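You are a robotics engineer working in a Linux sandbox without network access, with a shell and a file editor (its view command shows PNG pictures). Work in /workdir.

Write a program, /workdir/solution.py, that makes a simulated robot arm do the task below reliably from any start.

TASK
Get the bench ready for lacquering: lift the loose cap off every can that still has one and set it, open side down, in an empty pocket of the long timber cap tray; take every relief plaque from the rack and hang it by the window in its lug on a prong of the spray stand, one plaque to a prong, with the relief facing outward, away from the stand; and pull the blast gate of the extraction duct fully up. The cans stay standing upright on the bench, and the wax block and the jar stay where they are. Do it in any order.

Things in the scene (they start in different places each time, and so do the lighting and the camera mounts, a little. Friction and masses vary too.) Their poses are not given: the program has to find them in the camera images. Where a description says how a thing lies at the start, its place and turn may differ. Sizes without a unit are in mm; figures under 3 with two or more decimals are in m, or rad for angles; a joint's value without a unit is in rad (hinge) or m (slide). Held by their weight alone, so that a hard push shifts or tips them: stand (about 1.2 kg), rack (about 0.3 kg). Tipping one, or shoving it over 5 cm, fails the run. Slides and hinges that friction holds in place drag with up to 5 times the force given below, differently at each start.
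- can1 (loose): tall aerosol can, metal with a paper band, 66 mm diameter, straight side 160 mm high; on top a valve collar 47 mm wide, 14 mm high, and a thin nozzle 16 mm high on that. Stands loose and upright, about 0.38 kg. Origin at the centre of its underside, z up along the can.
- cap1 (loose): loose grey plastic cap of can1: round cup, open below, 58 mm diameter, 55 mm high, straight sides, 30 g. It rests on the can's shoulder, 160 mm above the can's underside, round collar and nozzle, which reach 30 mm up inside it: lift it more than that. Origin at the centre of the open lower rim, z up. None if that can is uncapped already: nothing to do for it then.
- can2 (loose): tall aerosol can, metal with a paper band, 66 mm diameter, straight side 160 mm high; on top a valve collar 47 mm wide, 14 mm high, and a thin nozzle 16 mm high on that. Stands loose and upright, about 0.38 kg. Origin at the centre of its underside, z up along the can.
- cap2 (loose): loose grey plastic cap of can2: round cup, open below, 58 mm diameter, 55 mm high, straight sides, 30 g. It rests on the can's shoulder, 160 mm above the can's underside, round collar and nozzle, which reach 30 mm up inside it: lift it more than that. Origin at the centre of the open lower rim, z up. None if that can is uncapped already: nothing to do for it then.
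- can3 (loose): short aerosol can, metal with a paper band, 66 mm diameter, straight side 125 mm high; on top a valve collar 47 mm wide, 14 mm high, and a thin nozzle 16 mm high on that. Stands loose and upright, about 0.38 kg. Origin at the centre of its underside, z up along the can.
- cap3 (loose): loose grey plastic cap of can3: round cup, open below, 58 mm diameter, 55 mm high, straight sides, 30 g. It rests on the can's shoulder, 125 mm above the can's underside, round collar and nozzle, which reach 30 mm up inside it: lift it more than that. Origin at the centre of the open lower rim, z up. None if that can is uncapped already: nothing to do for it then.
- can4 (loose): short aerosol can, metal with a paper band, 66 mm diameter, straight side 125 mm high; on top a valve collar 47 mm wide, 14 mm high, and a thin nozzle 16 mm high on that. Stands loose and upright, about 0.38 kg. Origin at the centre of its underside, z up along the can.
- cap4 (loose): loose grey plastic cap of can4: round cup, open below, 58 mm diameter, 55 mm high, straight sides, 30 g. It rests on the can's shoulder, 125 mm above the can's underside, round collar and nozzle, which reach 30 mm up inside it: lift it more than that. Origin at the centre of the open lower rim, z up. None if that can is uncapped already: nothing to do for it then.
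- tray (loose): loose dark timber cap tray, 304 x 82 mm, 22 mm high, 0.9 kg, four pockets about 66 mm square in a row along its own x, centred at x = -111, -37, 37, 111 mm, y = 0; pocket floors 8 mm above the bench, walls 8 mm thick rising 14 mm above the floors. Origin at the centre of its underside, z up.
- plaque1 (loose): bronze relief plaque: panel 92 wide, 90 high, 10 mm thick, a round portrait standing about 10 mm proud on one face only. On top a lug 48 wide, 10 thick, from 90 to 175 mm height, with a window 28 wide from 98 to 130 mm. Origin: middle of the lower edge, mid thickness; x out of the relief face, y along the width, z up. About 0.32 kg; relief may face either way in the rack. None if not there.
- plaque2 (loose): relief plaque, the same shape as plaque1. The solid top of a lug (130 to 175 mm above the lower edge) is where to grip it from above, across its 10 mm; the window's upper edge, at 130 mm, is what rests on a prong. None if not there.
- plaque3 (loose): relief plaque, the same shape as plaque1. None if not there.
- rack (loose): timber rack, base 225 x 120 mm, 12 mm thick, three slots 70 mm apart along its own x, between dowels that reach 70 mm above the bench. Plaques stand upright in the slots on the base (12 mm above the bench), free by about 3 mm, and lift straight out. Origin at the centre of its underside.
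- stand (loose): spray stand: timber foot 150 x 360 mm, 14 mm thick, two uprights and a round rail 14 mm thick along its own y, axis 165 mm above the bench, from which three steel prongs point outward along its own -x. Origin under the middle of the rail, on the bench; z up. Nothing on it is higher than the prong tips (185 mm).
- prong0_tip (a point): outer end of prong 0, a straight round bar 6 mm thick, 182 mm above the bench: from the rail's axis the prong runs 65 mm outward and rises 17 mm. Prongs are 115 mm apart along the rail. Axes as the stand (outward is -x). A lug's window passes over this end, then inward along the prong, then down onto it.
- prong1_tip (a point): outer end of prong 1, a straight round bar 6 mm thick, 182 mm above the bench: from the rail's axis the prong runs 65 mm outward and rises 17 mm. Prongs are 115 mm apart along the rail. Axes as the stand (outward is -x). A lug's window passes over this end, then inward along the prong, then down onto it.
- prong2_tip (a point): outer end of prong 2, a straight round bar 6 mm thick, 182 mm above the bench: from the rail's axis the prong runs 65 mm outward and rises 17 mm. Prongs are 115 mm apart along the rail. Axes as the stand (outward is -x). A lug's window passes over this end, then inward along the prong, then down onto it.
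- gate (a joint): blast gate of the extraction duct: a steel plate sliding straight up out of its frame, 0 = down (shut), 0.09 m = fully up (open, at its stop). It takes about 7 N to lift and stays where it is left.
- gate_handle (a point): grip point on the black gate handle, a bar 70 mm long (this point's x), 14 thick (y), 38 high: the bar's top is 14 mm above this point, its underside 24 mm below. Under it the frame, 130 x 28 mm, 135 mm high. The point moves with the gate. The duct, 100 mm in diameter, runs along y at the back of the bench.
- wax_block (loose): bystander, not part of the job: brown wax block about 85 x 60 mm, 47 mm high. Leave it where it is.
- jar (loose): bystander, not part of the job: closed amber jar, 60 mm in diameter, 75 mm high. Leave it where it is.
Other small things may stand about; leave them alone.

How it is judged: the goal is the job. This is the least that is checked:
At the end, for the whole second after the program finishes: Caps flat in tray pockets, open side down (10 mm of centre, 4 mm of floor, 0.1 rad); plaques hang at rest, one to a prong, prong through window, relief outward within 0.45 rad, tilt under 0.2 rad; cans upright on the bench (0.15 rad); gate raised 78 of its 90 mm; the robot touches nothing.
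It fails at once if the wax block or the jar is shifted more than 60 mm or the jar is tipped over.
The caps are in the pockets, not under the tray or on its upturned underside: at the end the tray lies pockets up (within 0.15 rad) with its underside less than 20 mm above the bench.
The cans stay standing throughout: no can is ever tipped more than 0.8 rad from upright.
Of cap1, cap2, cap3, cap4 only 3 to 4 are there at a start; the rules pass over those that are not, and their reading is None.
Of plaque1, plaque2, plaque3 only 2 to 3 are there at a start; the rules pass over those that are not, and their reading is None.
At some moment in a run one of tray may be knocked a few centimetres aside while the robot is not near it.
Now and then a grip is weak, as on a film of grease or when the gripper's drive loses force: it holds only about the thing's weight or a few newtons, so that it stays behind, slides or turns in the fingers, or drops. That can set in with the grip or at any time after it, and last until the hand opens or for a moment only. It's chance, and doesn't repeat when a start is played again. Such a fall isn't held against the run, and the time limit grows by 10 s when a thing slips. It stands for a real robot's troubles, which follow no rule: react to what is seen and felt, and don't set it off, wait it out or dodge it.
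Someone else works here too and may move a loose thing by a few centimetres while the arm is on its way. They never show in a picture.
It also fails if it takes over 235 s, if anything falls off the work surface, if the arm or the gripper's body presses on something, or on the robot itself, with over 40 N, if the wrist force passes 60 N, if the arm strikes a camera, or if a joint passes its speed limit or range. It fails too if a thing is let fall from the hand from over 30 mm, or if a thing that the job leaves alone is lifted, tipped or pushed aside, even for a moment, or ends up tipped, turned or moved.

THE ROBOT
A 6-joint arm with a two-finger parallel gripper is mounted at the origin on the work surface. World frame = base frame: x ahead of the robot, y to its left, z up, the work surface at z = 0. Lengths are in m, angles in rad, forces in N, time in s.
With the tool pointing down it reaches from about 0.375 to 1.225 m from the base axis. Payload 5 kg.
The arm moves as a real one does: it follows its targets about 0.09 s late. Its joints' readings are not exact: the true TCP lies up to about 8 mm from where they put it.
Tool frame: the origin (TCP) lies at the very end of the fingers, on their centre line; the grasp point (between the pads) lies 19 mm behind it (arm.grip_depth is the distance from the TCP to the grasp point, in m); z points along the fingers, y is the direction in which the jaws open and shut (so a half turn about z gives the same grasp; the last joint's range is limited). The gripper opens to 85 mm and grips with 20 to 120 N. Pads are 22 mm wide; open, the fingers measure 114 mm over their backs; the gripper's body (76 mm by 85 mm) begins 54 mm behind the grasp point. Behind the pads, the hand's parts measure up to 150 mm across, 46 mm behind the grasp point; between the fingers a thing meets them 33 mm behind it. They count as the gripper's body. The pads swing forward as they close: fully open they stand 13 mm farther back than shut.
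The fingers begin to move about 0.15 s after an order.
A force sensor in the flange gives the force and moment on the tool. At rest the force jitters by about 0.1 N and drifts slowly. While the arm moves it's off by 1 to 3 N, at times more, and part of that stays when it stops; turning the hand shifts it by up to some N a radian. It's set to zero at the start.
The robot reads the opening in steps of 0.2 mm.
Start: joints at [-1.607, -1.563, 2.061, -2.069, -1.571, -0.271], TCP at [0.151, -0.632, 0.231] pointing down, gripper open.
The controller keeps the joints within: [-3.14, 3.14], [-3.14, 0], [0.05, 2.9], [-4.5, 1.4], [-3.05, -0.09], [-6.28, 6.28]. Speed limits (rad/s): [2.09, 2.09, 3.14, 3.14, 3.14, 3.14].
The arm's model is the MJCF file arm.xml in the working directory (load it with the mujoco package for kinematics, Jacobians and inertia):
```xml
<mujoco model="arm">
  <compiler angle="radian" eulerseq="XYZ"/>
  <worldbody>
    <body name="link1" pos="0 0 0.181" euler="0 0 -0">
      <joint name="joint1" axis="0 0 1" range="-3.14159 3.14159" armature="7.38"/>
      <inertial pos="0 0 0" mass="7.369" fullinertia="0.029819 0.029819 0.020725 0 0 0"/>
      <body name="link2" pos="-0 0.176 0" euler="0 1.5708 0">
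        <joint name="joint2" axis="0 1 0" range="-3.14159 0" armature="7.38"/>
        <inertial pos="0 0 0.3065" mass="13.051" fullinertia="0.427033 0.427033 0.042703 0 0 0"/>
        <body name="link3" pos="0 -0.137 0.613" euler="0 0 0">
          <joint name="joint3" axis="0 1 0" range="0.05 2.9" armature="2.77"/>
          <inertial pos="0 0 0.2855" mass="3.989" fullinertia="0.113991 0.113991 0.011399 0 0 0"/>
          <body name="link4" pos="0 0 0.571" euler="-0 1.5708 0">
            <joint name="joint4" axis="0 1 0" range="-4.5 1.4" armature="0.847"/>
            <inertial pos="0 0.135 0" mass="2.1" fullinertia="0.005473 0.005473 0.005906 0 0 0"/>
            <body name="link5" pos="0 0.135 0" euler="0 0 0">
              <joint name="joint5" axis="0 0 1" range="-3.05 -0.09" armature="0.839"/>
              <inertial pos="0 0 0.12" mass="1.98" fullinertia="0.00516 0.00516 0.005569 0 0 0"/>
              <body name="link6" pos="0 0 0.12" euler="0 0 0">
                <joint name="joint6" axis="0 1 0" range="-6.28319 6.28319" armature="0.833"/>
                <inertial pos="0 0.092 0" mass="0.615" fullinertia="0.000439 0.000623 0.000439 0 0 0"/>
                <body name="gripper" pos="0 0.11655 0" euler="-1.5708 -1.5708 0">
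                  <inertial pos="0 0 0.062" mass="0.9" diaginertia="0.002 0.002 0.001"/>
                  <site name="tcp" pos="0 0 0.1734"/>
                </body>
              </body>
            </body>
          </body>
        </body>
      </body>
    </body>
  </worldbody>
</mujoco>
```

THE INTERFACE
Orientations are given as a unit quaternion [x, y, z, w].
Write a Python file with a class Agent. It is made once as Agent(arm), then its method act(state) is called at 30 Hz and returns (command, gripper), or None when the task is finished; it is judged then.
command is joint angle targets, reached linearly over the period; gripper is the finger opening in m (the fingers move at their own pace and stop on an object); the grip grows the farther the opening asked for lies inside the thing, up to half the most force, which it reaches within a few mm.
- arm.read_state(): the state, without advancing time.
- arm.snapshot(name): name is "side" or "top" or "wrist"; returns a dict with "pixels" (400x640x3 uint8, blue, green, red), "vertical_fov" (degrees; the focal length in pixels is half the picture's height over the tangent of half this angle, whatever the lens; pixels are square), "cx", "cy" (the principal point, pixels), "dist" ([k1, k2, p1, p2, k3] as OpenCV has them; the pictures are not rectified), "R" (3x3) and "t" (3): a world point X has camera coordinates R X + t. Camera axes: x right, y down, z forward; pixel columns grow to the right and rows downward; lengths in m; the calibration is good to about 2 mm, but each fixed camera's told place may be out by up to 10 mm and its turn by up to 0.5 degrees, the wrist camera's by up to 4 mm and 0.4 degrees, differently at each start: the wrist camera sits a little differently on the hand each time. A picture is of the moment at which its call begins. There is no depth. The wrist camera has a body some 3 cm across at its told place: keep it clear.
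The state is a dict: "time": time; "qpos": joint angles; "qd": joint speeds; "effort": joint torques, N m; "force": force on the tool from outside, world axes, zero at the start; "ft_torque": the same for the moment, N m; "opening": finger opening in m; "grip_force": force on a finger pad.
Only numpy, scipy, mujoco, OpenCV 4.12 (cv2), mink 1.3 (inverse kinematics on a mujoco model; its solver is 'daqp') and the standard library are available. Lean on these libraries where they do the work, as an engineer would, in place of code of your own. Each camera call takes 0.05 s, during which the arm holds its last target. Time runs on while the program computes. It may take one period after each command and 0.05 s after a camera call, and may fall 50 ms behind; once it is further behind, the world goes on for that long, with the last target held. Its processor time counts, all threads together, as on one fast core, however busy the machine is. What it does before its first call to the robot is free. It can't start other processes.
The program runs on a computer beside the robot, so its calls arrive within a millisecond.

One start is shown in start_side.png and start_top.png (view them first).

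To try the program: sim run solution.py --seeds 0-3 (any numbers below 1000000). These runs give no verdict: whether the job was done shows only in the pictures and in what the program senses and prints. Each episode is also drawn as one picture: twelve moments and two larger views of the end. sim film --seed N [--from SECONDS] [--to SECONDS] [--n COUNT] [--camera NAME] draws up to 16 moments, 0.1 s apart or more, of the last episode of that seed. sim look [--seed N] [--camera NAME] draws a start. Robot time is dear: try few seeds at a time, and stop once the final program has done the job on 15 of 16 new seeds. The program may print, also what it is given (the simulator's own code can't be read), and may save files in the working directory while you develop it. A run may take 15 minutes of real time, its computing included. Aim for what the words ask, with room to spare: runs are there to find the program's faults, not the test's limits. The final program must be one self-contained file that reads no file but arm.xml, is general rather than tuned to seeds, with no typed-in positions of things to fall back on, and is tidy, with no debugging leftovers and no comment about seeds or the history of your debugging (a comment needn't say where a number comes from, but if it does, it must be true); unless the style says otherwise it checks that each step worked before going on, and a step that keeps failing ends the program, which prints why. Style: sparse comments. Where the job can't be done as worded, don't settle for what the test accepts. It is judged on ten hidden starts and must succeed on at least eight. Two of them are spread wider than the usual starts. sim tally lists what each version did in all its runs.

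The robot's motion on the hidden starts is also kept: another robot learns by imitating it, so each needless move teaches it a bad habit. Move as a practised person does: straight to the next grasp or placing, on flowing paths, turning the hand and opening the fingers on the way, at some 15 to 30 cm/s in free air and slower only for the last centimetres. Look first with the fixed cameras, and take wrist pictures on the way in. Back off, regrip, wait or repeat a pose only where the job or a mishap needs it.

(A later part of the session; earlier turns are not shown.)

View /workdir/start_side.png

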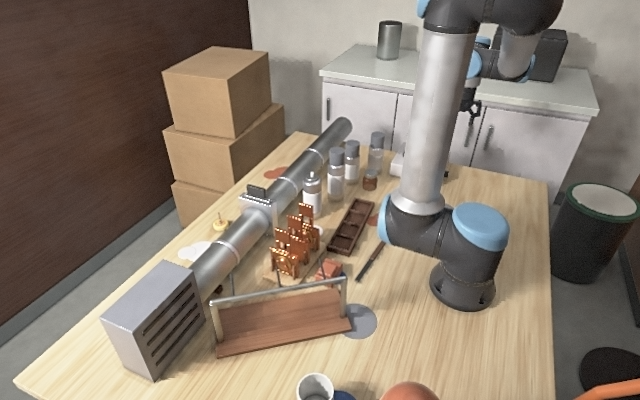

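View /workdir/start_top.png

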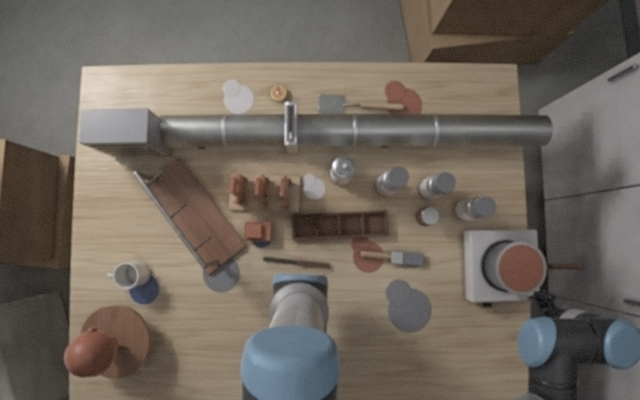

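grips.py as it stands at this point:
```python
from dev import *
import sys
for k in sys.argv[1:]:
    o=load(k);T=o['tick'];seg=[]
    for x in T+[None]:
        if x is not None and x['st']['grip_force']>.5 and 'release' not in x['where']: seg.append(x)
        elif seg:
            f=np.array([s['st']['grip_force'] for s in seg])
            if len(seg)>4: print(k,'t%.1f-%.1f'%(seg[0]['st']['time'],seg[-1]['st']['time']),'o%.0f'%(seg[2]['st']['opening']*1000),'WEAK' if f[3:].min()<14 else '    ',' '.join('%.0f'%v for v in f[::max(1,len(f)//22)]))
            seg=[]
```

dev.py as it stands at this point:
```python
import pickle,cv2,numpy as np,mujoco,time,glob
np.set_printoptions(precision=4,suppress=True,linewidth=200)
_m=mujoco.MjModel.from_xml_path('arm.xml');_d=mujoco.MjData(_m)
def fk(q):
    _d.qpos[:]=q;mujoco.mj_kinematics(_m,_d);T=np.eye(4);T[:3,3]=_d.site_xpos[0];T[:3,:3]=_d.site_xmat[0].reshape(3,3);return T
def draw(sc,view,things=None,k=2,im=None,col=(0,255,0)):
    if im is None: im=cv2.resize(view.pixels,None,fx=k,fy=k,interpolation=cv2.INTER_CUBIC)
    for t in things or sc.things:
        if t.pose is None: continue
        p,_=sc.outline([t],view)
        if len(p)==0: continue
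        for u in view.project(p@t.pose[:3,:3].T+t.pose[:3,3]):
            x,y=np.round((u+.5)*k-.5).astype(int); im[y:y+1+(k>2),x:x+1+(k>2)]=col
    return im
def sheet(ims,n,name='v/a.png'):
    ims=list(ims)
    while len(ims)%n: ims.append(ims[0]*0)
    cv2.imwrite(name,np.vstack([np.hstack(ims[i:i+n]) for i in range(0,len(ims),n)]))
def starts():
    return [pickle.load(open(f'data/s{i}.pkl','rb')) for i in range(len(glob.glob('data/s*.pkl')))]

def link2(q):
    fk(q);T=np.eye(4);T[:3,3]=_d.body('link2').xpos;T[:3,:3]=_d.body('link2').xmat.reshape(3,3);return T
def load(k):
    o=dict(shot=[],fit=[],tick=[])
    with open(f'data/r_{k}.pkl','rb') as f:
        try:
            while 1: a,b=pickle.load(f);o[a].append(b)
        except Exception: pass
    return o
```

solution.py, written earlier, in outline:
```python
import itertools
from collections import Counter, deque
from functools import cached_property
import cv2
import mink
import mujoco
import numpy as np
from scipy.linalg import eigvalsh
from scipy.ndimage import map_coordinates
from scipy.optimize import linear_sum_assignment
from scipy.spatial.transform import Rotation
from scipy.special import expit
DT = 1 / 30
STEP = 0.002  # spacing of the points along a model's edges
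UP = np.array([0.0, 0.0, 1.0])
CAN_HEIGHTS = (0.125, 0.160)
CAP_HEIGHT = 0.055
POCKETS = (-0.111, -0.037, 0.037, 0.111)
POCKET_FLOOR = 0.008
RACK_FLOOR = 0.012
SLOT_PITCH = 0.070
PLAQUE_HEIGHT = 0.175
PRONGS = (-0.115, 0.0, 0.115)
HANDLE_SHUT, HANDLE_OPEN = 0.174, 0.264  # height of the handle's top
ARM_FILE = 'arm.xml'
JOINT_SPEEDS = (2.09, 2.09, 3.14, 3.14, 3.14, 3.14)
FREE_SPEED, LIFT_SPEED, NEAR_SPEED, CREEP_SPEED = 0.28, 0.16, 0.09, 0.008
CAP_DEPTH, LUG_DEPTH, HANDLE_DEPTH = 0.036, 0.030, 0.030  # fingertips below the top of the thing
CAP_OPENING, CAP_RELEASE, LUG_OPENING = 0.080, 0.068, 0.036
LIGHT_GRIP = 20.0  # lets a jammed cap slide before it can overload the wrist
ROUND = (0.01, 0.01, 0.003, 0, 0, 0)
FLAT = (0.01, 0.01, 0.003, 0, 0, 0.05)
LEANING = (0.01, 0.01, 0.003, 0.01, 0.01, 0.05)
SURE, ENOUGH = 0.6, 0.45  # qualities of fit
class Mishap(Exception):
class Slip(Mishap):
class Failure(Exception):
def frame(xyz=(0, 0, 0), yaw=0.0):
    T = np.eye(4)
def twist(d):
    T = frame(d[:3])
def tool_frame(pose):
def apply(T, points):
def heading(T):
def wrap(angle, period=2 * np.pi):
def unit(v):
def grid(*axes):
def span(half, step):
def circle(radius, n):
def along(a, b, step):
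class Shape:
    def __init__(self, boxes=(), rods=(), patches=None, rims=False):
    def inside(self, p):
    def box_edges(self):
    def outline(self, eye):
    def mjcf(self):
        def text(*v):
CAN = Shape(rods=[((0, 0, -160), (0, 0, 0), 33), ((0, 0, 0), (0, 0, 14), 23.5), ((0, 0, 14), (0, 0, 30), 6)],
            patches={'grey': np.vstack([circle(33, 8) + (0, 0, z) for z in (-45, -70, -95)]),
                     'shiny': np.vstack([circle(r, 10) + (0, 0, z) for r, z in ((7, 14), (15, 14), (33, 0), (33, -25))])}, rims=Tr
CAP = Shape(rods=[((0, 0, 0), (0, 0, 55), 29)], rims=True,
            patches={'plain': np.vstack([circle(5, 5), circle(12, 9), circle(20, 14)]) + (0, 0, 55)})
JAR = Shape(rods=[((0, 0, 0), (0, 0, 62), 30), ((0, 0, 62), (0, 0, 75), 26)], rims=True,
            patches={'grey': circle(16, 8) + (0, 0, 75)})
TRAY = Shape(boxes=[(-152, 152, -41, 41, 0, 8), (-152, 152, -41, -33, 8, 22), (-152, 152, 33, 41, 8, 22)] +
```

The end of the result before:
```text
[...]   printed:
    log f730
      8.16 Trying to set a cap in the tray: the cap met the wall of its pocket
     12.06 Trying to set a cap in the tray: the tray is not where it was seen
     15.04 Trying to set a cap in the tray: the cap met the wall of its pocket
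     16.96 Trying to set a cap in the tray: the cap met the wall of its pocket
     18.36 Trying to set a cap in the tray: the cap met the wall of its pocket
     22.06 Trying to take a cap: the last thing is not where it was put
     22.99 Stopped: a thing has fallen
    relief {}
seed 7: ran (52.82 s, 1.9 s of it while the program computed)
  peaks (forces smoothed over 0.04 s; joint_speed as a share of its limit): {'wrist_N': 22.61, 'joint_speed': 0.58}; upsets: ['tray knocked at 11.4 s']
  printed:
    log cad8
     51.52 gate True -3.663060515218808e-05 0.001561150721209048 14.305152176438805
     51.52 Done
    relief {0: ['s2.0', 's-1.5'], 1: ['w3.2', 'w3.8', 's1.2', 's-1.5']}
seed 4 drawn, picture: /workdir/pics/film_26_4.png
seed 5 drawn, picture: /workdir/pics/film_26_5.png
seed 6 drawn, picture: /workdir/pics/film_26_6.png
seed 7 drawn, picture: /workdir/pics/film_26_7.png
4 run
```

```bash
cd /workdir && python show.py d33b fi 0 13; cp v/a.png v/b.png; python show.py d33b t 7.3 8.5; python show.py f730 fi 0 13; python grips.py 2cd0 d33b f730 cad8
```

View /workdir/v/b.png

View /workdir/v/a.png

```text
3 t=4.06 [ 463. -493.  259.] -1.86
     CAN 1 [ 470.7 -492.1  160.1] 0.000 q0.23 d [ 0.7 -2.1  0.1] 
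     CAN 1 [ 477.3 -494.5  127.1] 0.000 q0.33 d [-0.7 -0.5  0.1] 
     CAN 1 [ 498.5 -456.5  127.1] 0.000 q0.06 d [0.5 1.5 0.1] 
     CAN 1 [ 473.6 -498.8  162.9] 0.000 q0.71 d [-0.4 -0.8  0.9] 
     CAN 1 [ 482.4 -485.1  162.1] 0.000 q0.16 d [0.4 0.9 0.1] 
4 t=4.74 [ 473. -497.  259.] -1.86
     CAN 1 [ 473.4 -498.6  163.3] 0.000 q0.72 d [-0.3  0.1  0.4] 
5 t=6.09 [ 474. -499.  183.] -1.86
     held CAP [ -0.2   0.3 -16.8] tilt [-0.     0.001] q0.59
6 t=6.41 [ 473. -498.  192.] -1.86
     held CAP [ -0.1   0.4 -16.7] tilt [-0.     0.001] q0.63
7 t=7.56 [ 451. -360.   97.] -1.86
     held CAP [  0.4   0.1 -16.9] tilt [-0.     0.001] q0.69
     TRAY 11 [ 405.8 -257.     1.9] 2.016 q0.68 d [2.8 3.2 1.9] 
8 t=8.28 [ 453. -357.   40.] -1.86
     held CAP [  0.    0.2 -16.7] tilt [0.    0.001] q0.84
9 t=8.93 [ 454. -358.   91.] -1.86
     held CAP [ -0.1   0.1 -16.8] tilt [-0.     0.001] q0.19
     held CAP [  0.9   0.3 -17.7] tilt [0.007 0.001] q0.41
     held CAP [-11.5  -0.1 -50.1] tilt [0.002 0.001] q0.34
     TRAY 11 [ 405.7 -257.2    3.3] 2.016 q0.70 d [-0.1 -0.1  1.4] 
10 t=10.41 [ 453. -357.   85.] -1.86
     CAP 5 [ 453.8 -357.3   20.5] 0.000 q0.17 d [0.2 0.3 0.2] 
     CAP 5 [ 456.3 -363.5   16.7] 0.000 q0.32 d [-0.2 -0.  -0.6] 
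11 t=11.53 [ 454. -357.  328.] -1.86
12 t=11.57 [ 454. -358.  329.] -1.86
13 t=11.62 [ 454. -358.  330.] -1.86
7.33 [ 452.4 -367.2  139.7] -1.86 tz114.9 F [1.5 0.4 1.1] o57.6/57.4 g21.3 cpu1 3 place_cap>approach>until
7.36 [ 452.  -365.2  132.2] -1.86 tz109.0 F [1.8 1.  0.4] o57.6/57.4 g20.9 cpu0 3 place_cap>approach>until
7.39 [ 451.8 -363.7  125.1] -1.86 tz103.6 F [ 3.1 -2.3 -0.9] o57.6/57.4 g20.6 cpu0 1 place_cap>approach>until
7.42 [ 451.5 -362.5  118.5] -1.86 tz98.6 F [ 1.5 -1.   0.5] o57.6/57.4 g20.4 cpu0 1 approach>pause>until
7.46 [ 451.4 -361.7  112.3] -1.86 tz94.1 F [ 2.5 -1.2 -0.3] o57.6/57.4 g20.2 cpu0 1 approach>pause>until
7.49 [ 451.3 -361.1  106.7] -1.86 tz90.1 F [ 3.6  0.4 -0.4] o57.6/57.4 g20.1 cpu0 1 approach>pause>until
7.53 [ 451.2 -360.6  101.5] -1.86 tz86.4 F [ 0.9 -0.6  0.2] o57.6/57.4 g20.0 cpu0 1 approach>pause>until
7.56 [ 451.2 -360.4   96.7] -1.86 tz83.0 F [ 1.5 -0.   0.2] o57.6/57.4 g20.0 cpu39 1 approach>look>check_load
7.64 [ 451.  -359.9   88.3] -1.86 tz79.8 F [ 1.7  0.2 -1. ] o57.6/57.4 g19.9 cpu18 1 approach>look>locate
7.67 [ 451.  -360.    86.2] -1.86 tz76.8 F [ 1.3 -0.3  0.3] o57.6/57.4 g19.9 cpu3 3 place_cap>feel>until
7.71 [ 451.2 -360.1   83.8] -1.86 tz73.8 F [ 1.7 -1.2  0.4] o57.6/57.4 g19.9 cpu0 3 place_cap>feel>until
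7.74 [ 451.2 -360.2   81.1] -1.86 tz70.8 F [ 1.6  0.2 -0.1] o57.6/57.4 g19.9 cpu1 3 place_cap>feel>until
7.78 [ 451.2 -360.1   78.2] -1.86 tz67.8 F [1.9 0.3 0.7] o57.6/57.4 g19.9 cpu0 3 place_cap>feel>until
7.81 [ 451.3 -360.1   75.3] -1.86 tz64.9 F [ 1.5  0.  -0.1] o57.6/57.4 g19.9 cpu0 3 place_cap>feel>until
7.84 [ 451.4 -360.    72.3] -1.86 tz61.9 F [ 1.3 -1.2 -0.5] o57.6/57.4 g19.9 cpu0 2 place_cap>feel>until
7.88 [ 451.5 -359.8   69.4] -1.86 tz59.1 F [ 1.8 -1.3  0.1] o57.6/57.4 g19.9 cpu0 2 place_cap>feel>until
7.91 [ 451.7 -359.5   66.4] -1.86 tz56.3 F [ 2.6 -1.2  0.3] o57.6/57.4 g19.9 cpu0 2 place_cap>feel>until
7.94 [ 451.9 -359.1   63.5] -1.86 tz53.8 F [ 2.7 -0.2 -0.5] o57.6/57.4 g19.9 cpu0 2 place_cap>feel>until
7.97 [ 452.2 -358.7   60.6] -1.86 tz51.4 F [ 2.5  0.6 -0.1] o57.6/57.4 g19.9 cpu1 2 place_cap>feel>until
8.01 [ 452.5 -358.3   57.8] -1.86 tz49.1 F [ 2.6  0.4 -0.2] o57.6/57.4 g19.9 cpu1 2 place_cap>feel>until
8.04 [ 452.7 -358.    55.2] -1.86 tz47.0 F [ 2.5  1.  -0.1] o57.6/57.4 g19.9 cpu1 2 place_cap>feel>until
8.07 [ 452.9 -357.7   52.7] -1.86 tz45.0 F [ 2.3 -0.   0.3] o57.6/57.4 g19.9 cpu1 2 place_cap>feel>until
8.11 [ 453.  -357.5   50.4] -1.86 tz43.0 F [ 2.5  0.  -0.2] o57.6/57.4 g19.9 cpu1 2 place_cap>feel>until
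8.14 [ 453.1 -357.4   48.2] -1.86 tz41.0 F [ 2.4 -0.2 -0.4] o57.6/57.4 g19.9 cpu0 2 place_cap>feel>until
8.18 [ 453.1 -357.3   46.1] -1.86 tz39.0 F [ 1.7 -0.5  0.2] o57.6/57.4 g19.9 cpu1 1 place_cap>feel>until
8.21 [ 453.2 -357.3   44. ] -1.86 tz37.1 F [ 1.6 -0.3  0.1] o57.6/57.4 g19.9 cpu0 1 place_cap>feel>until
8.24 [ 453.2 -357.3   42. ] -1.86 tz35.4 F [ 2.   0.1 -0.6] o57.6/57.4 g19.9 cpu0 1 place_cap>feel>until
8.28 [ 453.3 -357.4   40.2] -1.86 tz40.6 F [ 0.6 -1.4 16.4] o57.6/57.4 g20.0 cpu48 44 approach>lifting>check_load
8.36 [ 453.7 -358.2   37.3] -1.86 tz41.0 F [ 2.8 -3.  13.1] o57.6/57.4 g18.7 cpu1 44 place_cap>approach>until
8.39 [ 453.5 -357.9   37.8] -1.86 tz42.2 F [ 2.3 -0.3 -1.3] o57.6/57.4 g17.2 cpu0 44 place_cap>approach>until
8.43 [ 453.3 -357.5   38.9] -1.86 tz44.3 F [ 2.3  0.  -1.5] o57.6/57.4 g17.3 cpu0 42 place_cap>approach>until
8.46 [ 453.2 -357.4   40.2] -1.86 tz47.6 F [ 2.2  0.6 -1.4] o57.6/57.4 g17.3 cpu0 39 place_cap>approach>until
8.49 [ 453.2 -357.4   41.7] -1.86 tz51.9 F [ 2.2  0.3 -1.7] o57.6/57.4 g17.3 cpu1 36 place_cap>approach>until
3 t=3.99 [ 494. -350.  260.] -1.73
     CAN 1 [ 504.1 -345.8  161. ] 0.000 q0.58 d [ 4.1 -0.8  1. ] 
4 t=5.39 [ 504. -346.  180.] -1.73
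     held CAP [  1.    0.4 -16. ] tilt [0.    0.001] q0.53
5 t=5.71 [ 504. -346.  190.] -1.73
     held CAP [  1.    0.5 -15.9] tilt [0.    0.001] q0.67
6 t=6.79 [ 435. -245.   97.] -1.73
     held CAP [  1.1   0.4 -15.8] tilt [0.    0.001] q0.73
     TRAY 11 [ 428.4 -133.2   -2.7] 1.621 q0.51 d [ 0.   1.3 -2.7] 
     TRAY 11 [ 442.1 -132.3   -4.3] 1.617 q0.58 d [-1.2  0.3 -1.3] 
7 t=7.47 [ 445. -243.   87.] -1.73
     held CAP [  1.1   0.3 -15.8] tilt [0.    0.001] q0.65
     TRAY 11 [ 441.8 -132.4   -4.4] 1.615 q0.63 d [-0.3 -0.1 -0. ] 
8 t=8.16 [ 447. -243.   39.] -1.73
     held CAP [  1.2   0.3 -15.9] tilt [0.    0.001] q0.50
     held CAP [  1.3   0.2 -13.4] tilt [0.005 0.001] q0.63
     held CAP [  1.4   0.2 -12.6] tilt [0.003 0.001] q0.65
9 t=10.07 [439. -95.  96.] -1.34
     held CAP [  1.1   0.2 -12.5] tilt [0.003 0.001] q0.54
     held CAP [  1.3   0.3 -12.5] tilt [-0.001  0.001] q0.53
     held CAP [  1.4   0.3 -12.6] tilt [-0.003  0.001] q0.49
     TRAY 11 [ 442.6 -132.4   -5. ] 1.611 q0.19 d [ 0.8  0.  -0.6] 
     TRAY 11 [ 441.3 -109.6   -7.4] 1.611 q0.47 d [-0.5 -0.2  0. ] 
10 t=10.89 [440. -94.  82.] -1.34
     held CAP [  1.1   0.3 -12.4] tilt [0.003 0.001] q0.60
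     held CAP [  0.7   0.5 -12.7] tilt [0.006 0.001] q0.71
     held CAP [  0.8   0.5 -12.7] tilt [0.005 0.001] q0.67
     TRAY 11 [ 442.3 -132.3   -5.3] 1.611 q0.17 d [ 0.5  0.1 -0.9] 
     TRAY 11 [ 441.  -109.6   -7.1] 1.611 q0.46 d [ 0.3 -0.2  0.3] 
11 t=11.71 [440. -94.  82.] -1.34
     held CAP [  1.1   0.4 -12.4] tilt [0.003 0.001] q0.58
     held CAP [  0.8   0.4 -12.6] tilt [0.005 0.001] q0.63
     held CAP [  1.    0.4 -12.4] tilt [0.004 0.001] q0.61
     TRAY 11 [ 442.2 -132.9   -5.5] 1.612 q0.16 d [ 0.4 -0.5 -1.2] 
     TRAY 11 [ 441.  -109.6   -7.1] 1.612 q0.46 d [ 0.2 -0.2  0.2] 
12 t=12.66 [438. -29.  86.] -1.83
     held CAP [  1.6  -0.1 -12.6] tilt [0.003 0.001] q0.50
     held CAP [  0.6   0.2 -13.4] tilt [0.012 0.001] q0.53
     held CAP [  0.7   0.2 -13.1] tilt [0.012 0.001] q0.50
     TRAY 11 [ 440.  -132.    -4.8] 1.604 q0.18 d [-1.8  0.4 -0.5] 
     TRAY 11 [ 437.  -109.3   -3.4] 1.535 q0.38 d [-0.   0.4  1. ] 
2cd0 t5.1-8.8 o57      64 64 64 64 64 50 34 25 22 20 20 20 20 20 20 20 20 20 20 20 20 20 20 20 20 20 20
2cd0 t12.4-16.1 o57      64 64 64 64 64 58 41 30 24 22 21 20 20 20 20 20 20 20 20 20 20 20 20 20 20 20 20
2cd0 t19.4-22.0 o57      63 64 64 64 64 64 64 53 40 31 26 23 21 20 20 20 20 20 20 20 20 20 20 20 20
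2cd0 t26.0-28.9 o57      63 64 64 64 64 64 61 48 36 28 24 21 21 20 20 20 20 20 20 20 20 20 20 20 20 20 20
2cd0 t32.8-36.0 o9      58 58 58 58 58 58 58 58 58 58 58 58 58 58 58 58 58 58 58 58 58 59 59 59
2cd0 t39.0-43.3 o9      60 60 60 60 60 59 59 59 59 59 59 59 59 59 59 59 59 59 59 59 59 59 59 60 60
2cd0 t48.1-50.2 o13      3 59 59 58 58 58 58 58 58 58 58 58 58 58 58 58 58 58 58 58 58 58 58 58 58 58 58 58 58 58 58
d33b t6.1-9.7 o57      64 64 64 64 64 58 41 29 23 21 20 20 20 20 20 20 17 17 17 17 17 17 17 17 17 17
f730 t5.4-21.3 o57      63 57 20 20 34 23 15 17 19 20 20 20 20 20 17 19 20 23 23 16 17 19 20
cad8 t5.2-7.9 o57      64 64 64 64 64 64 64 54 42 32 27 24 22 21 21 20 20 20 20 20 20 20 20 20 20 20
cad8 t11.1-15.2 o57      64 64 63 63 51 34 27 24 22 22 21 21 20 20 20 20 20 20 20 20 20 20 20 20
cad8 t18.5-21.6 o57      64 64 64 64 64 49 35 28 25 23 22 21 21 21 20 20 20 20 20 20 20 20 20
cad8 t25.1-27.9 o57      64 64 64 64 64 64 57 46 36 33 30 28 26 24 23 23 22 22 21 21 21 21 21 20 20 20
cad8 t31.8-36.4 o9      58 58 58 58 58 58 58 58 58 58 58 58 58 58 58 58 58 58 58 58 58 58 59
cad8 t39.4-43.8 o9      59 60 60 60 59 59 59 59 59 59 59 59 59 59 59 59 59 59 59 59 59 59 59 59 59 59
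cad8 t48.2-50.6 o13      26 59 58 58 58 58 58 58 58 58 58 58 58 58 58 58 58 59 59 59 59 59 59
```

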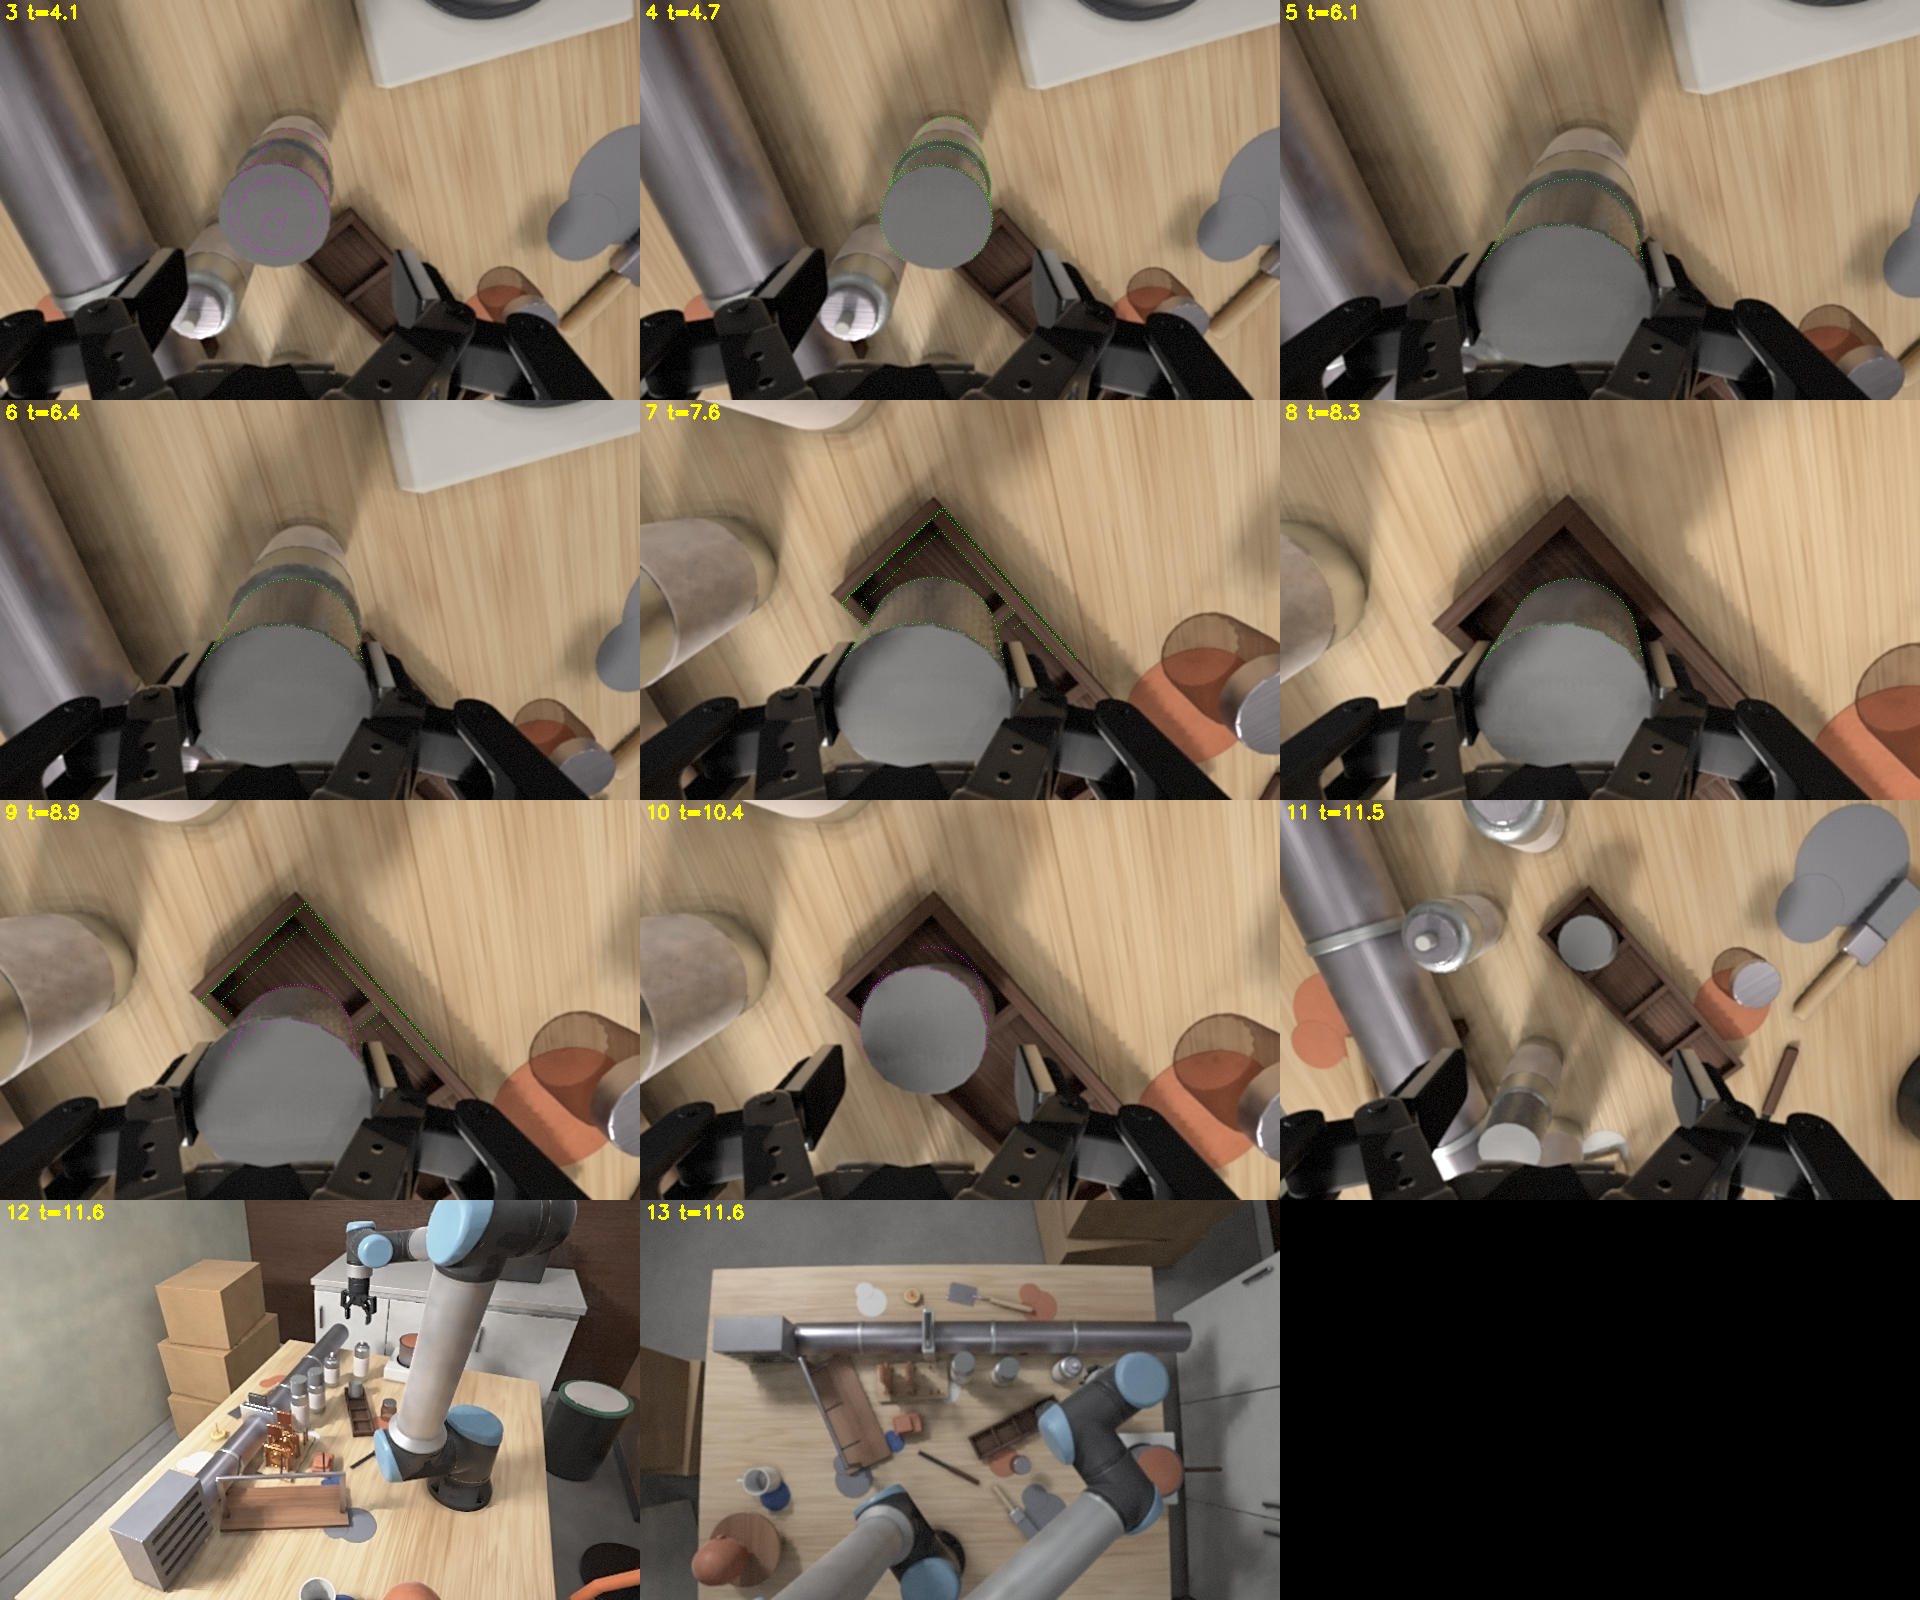

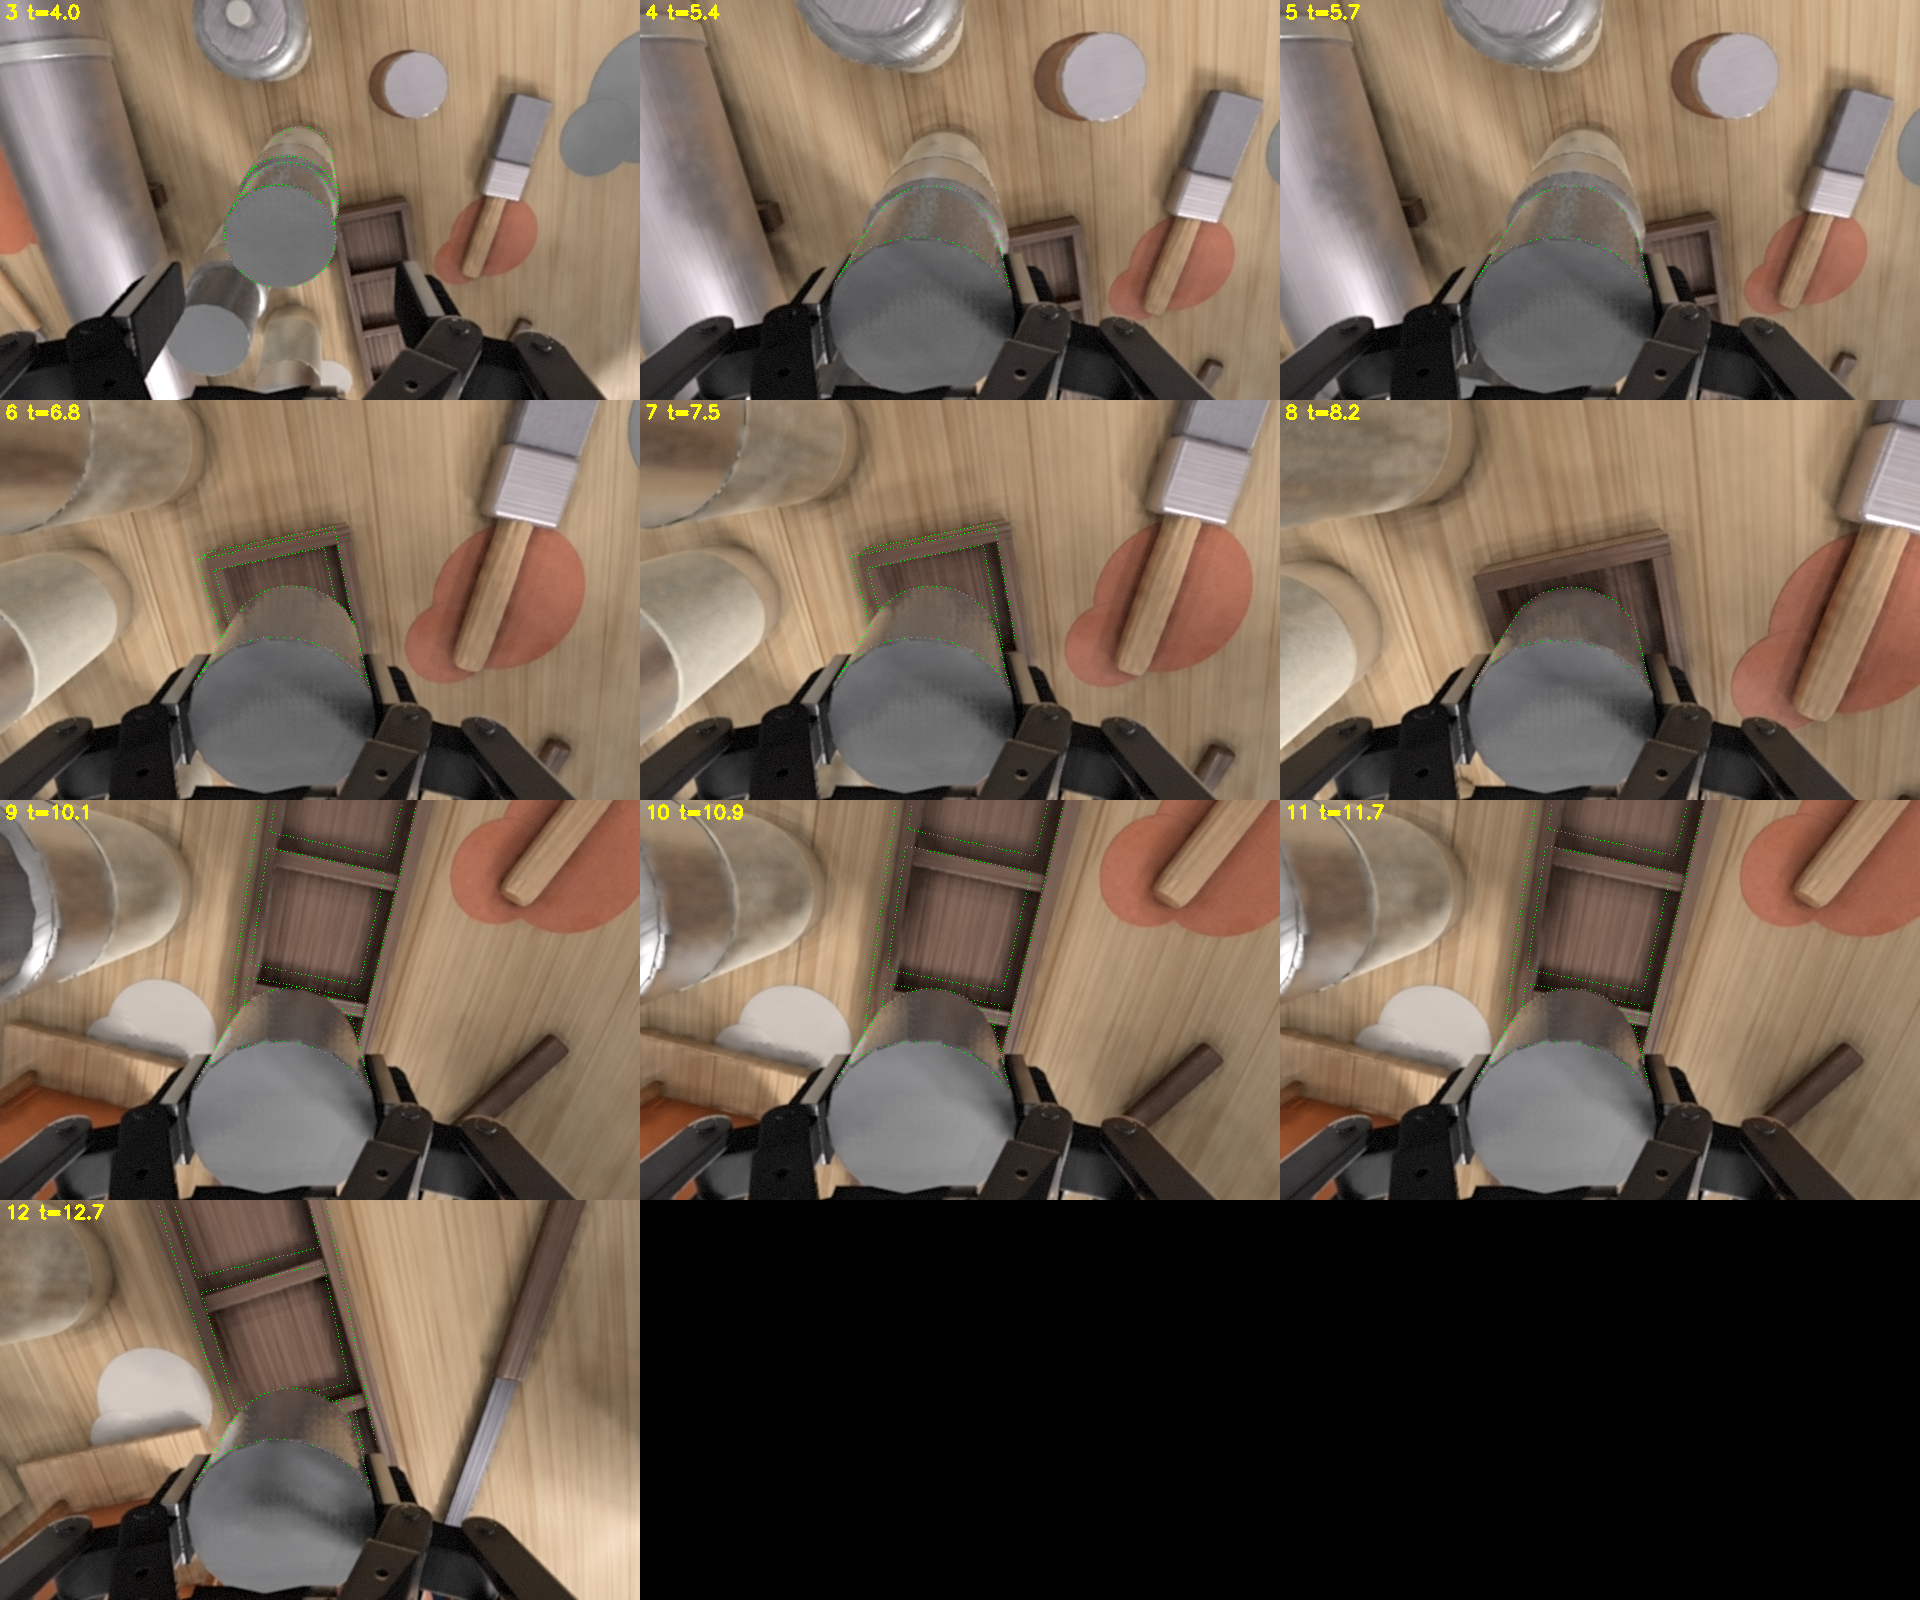

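```bash
cd /workdir && for k in d33b f730 2cd0 cad8; do cp data/r_$k.pkl data/r_c$k.pkl; done; cat > t19.py <<'E'
from dev import *
from solution import *
ims=[]
for k in ('a0','b69bf','be91e','b858a','cd33b','cf730','c2cd0','ccad8'):
    o=load(k);F=[f for f in o['fit'] if f['nm']=='TRAY' and f['tool'] is not None]
    f=F[-1] if k!='cf730' else F[3];v=View(o['shot'][f['shot']]['shot'],f['bench']);r,y,l=v.tones
    print(k,np.round(f['bench'],2))
    g=lambda x:cv2.cvtColor(np.uint8(np.clip(x,0,1)*255),8)
    ims+=[cv2.resize(x,None,fx=.7,fy=.7) for x in (v.pixels,g(.5+(y-r-v.bench[1]+v.bench[0])*2),g(v.colour('dark')),g(v.colour('wood')))]
sheet(ims,4)
E
python t19.py
```

View /workdir/v/a.png

```text
a0 [0.14 0.23]
b69bf [0.14 0.24]
be91e [0.14 0.23]
b858a [0.12 0.26]
cd33b [0.17 0.24]
cf730 [0.16 0.22]
c2cd0 [0.12 0.24]
ccad8 [0.16 0.23]
```

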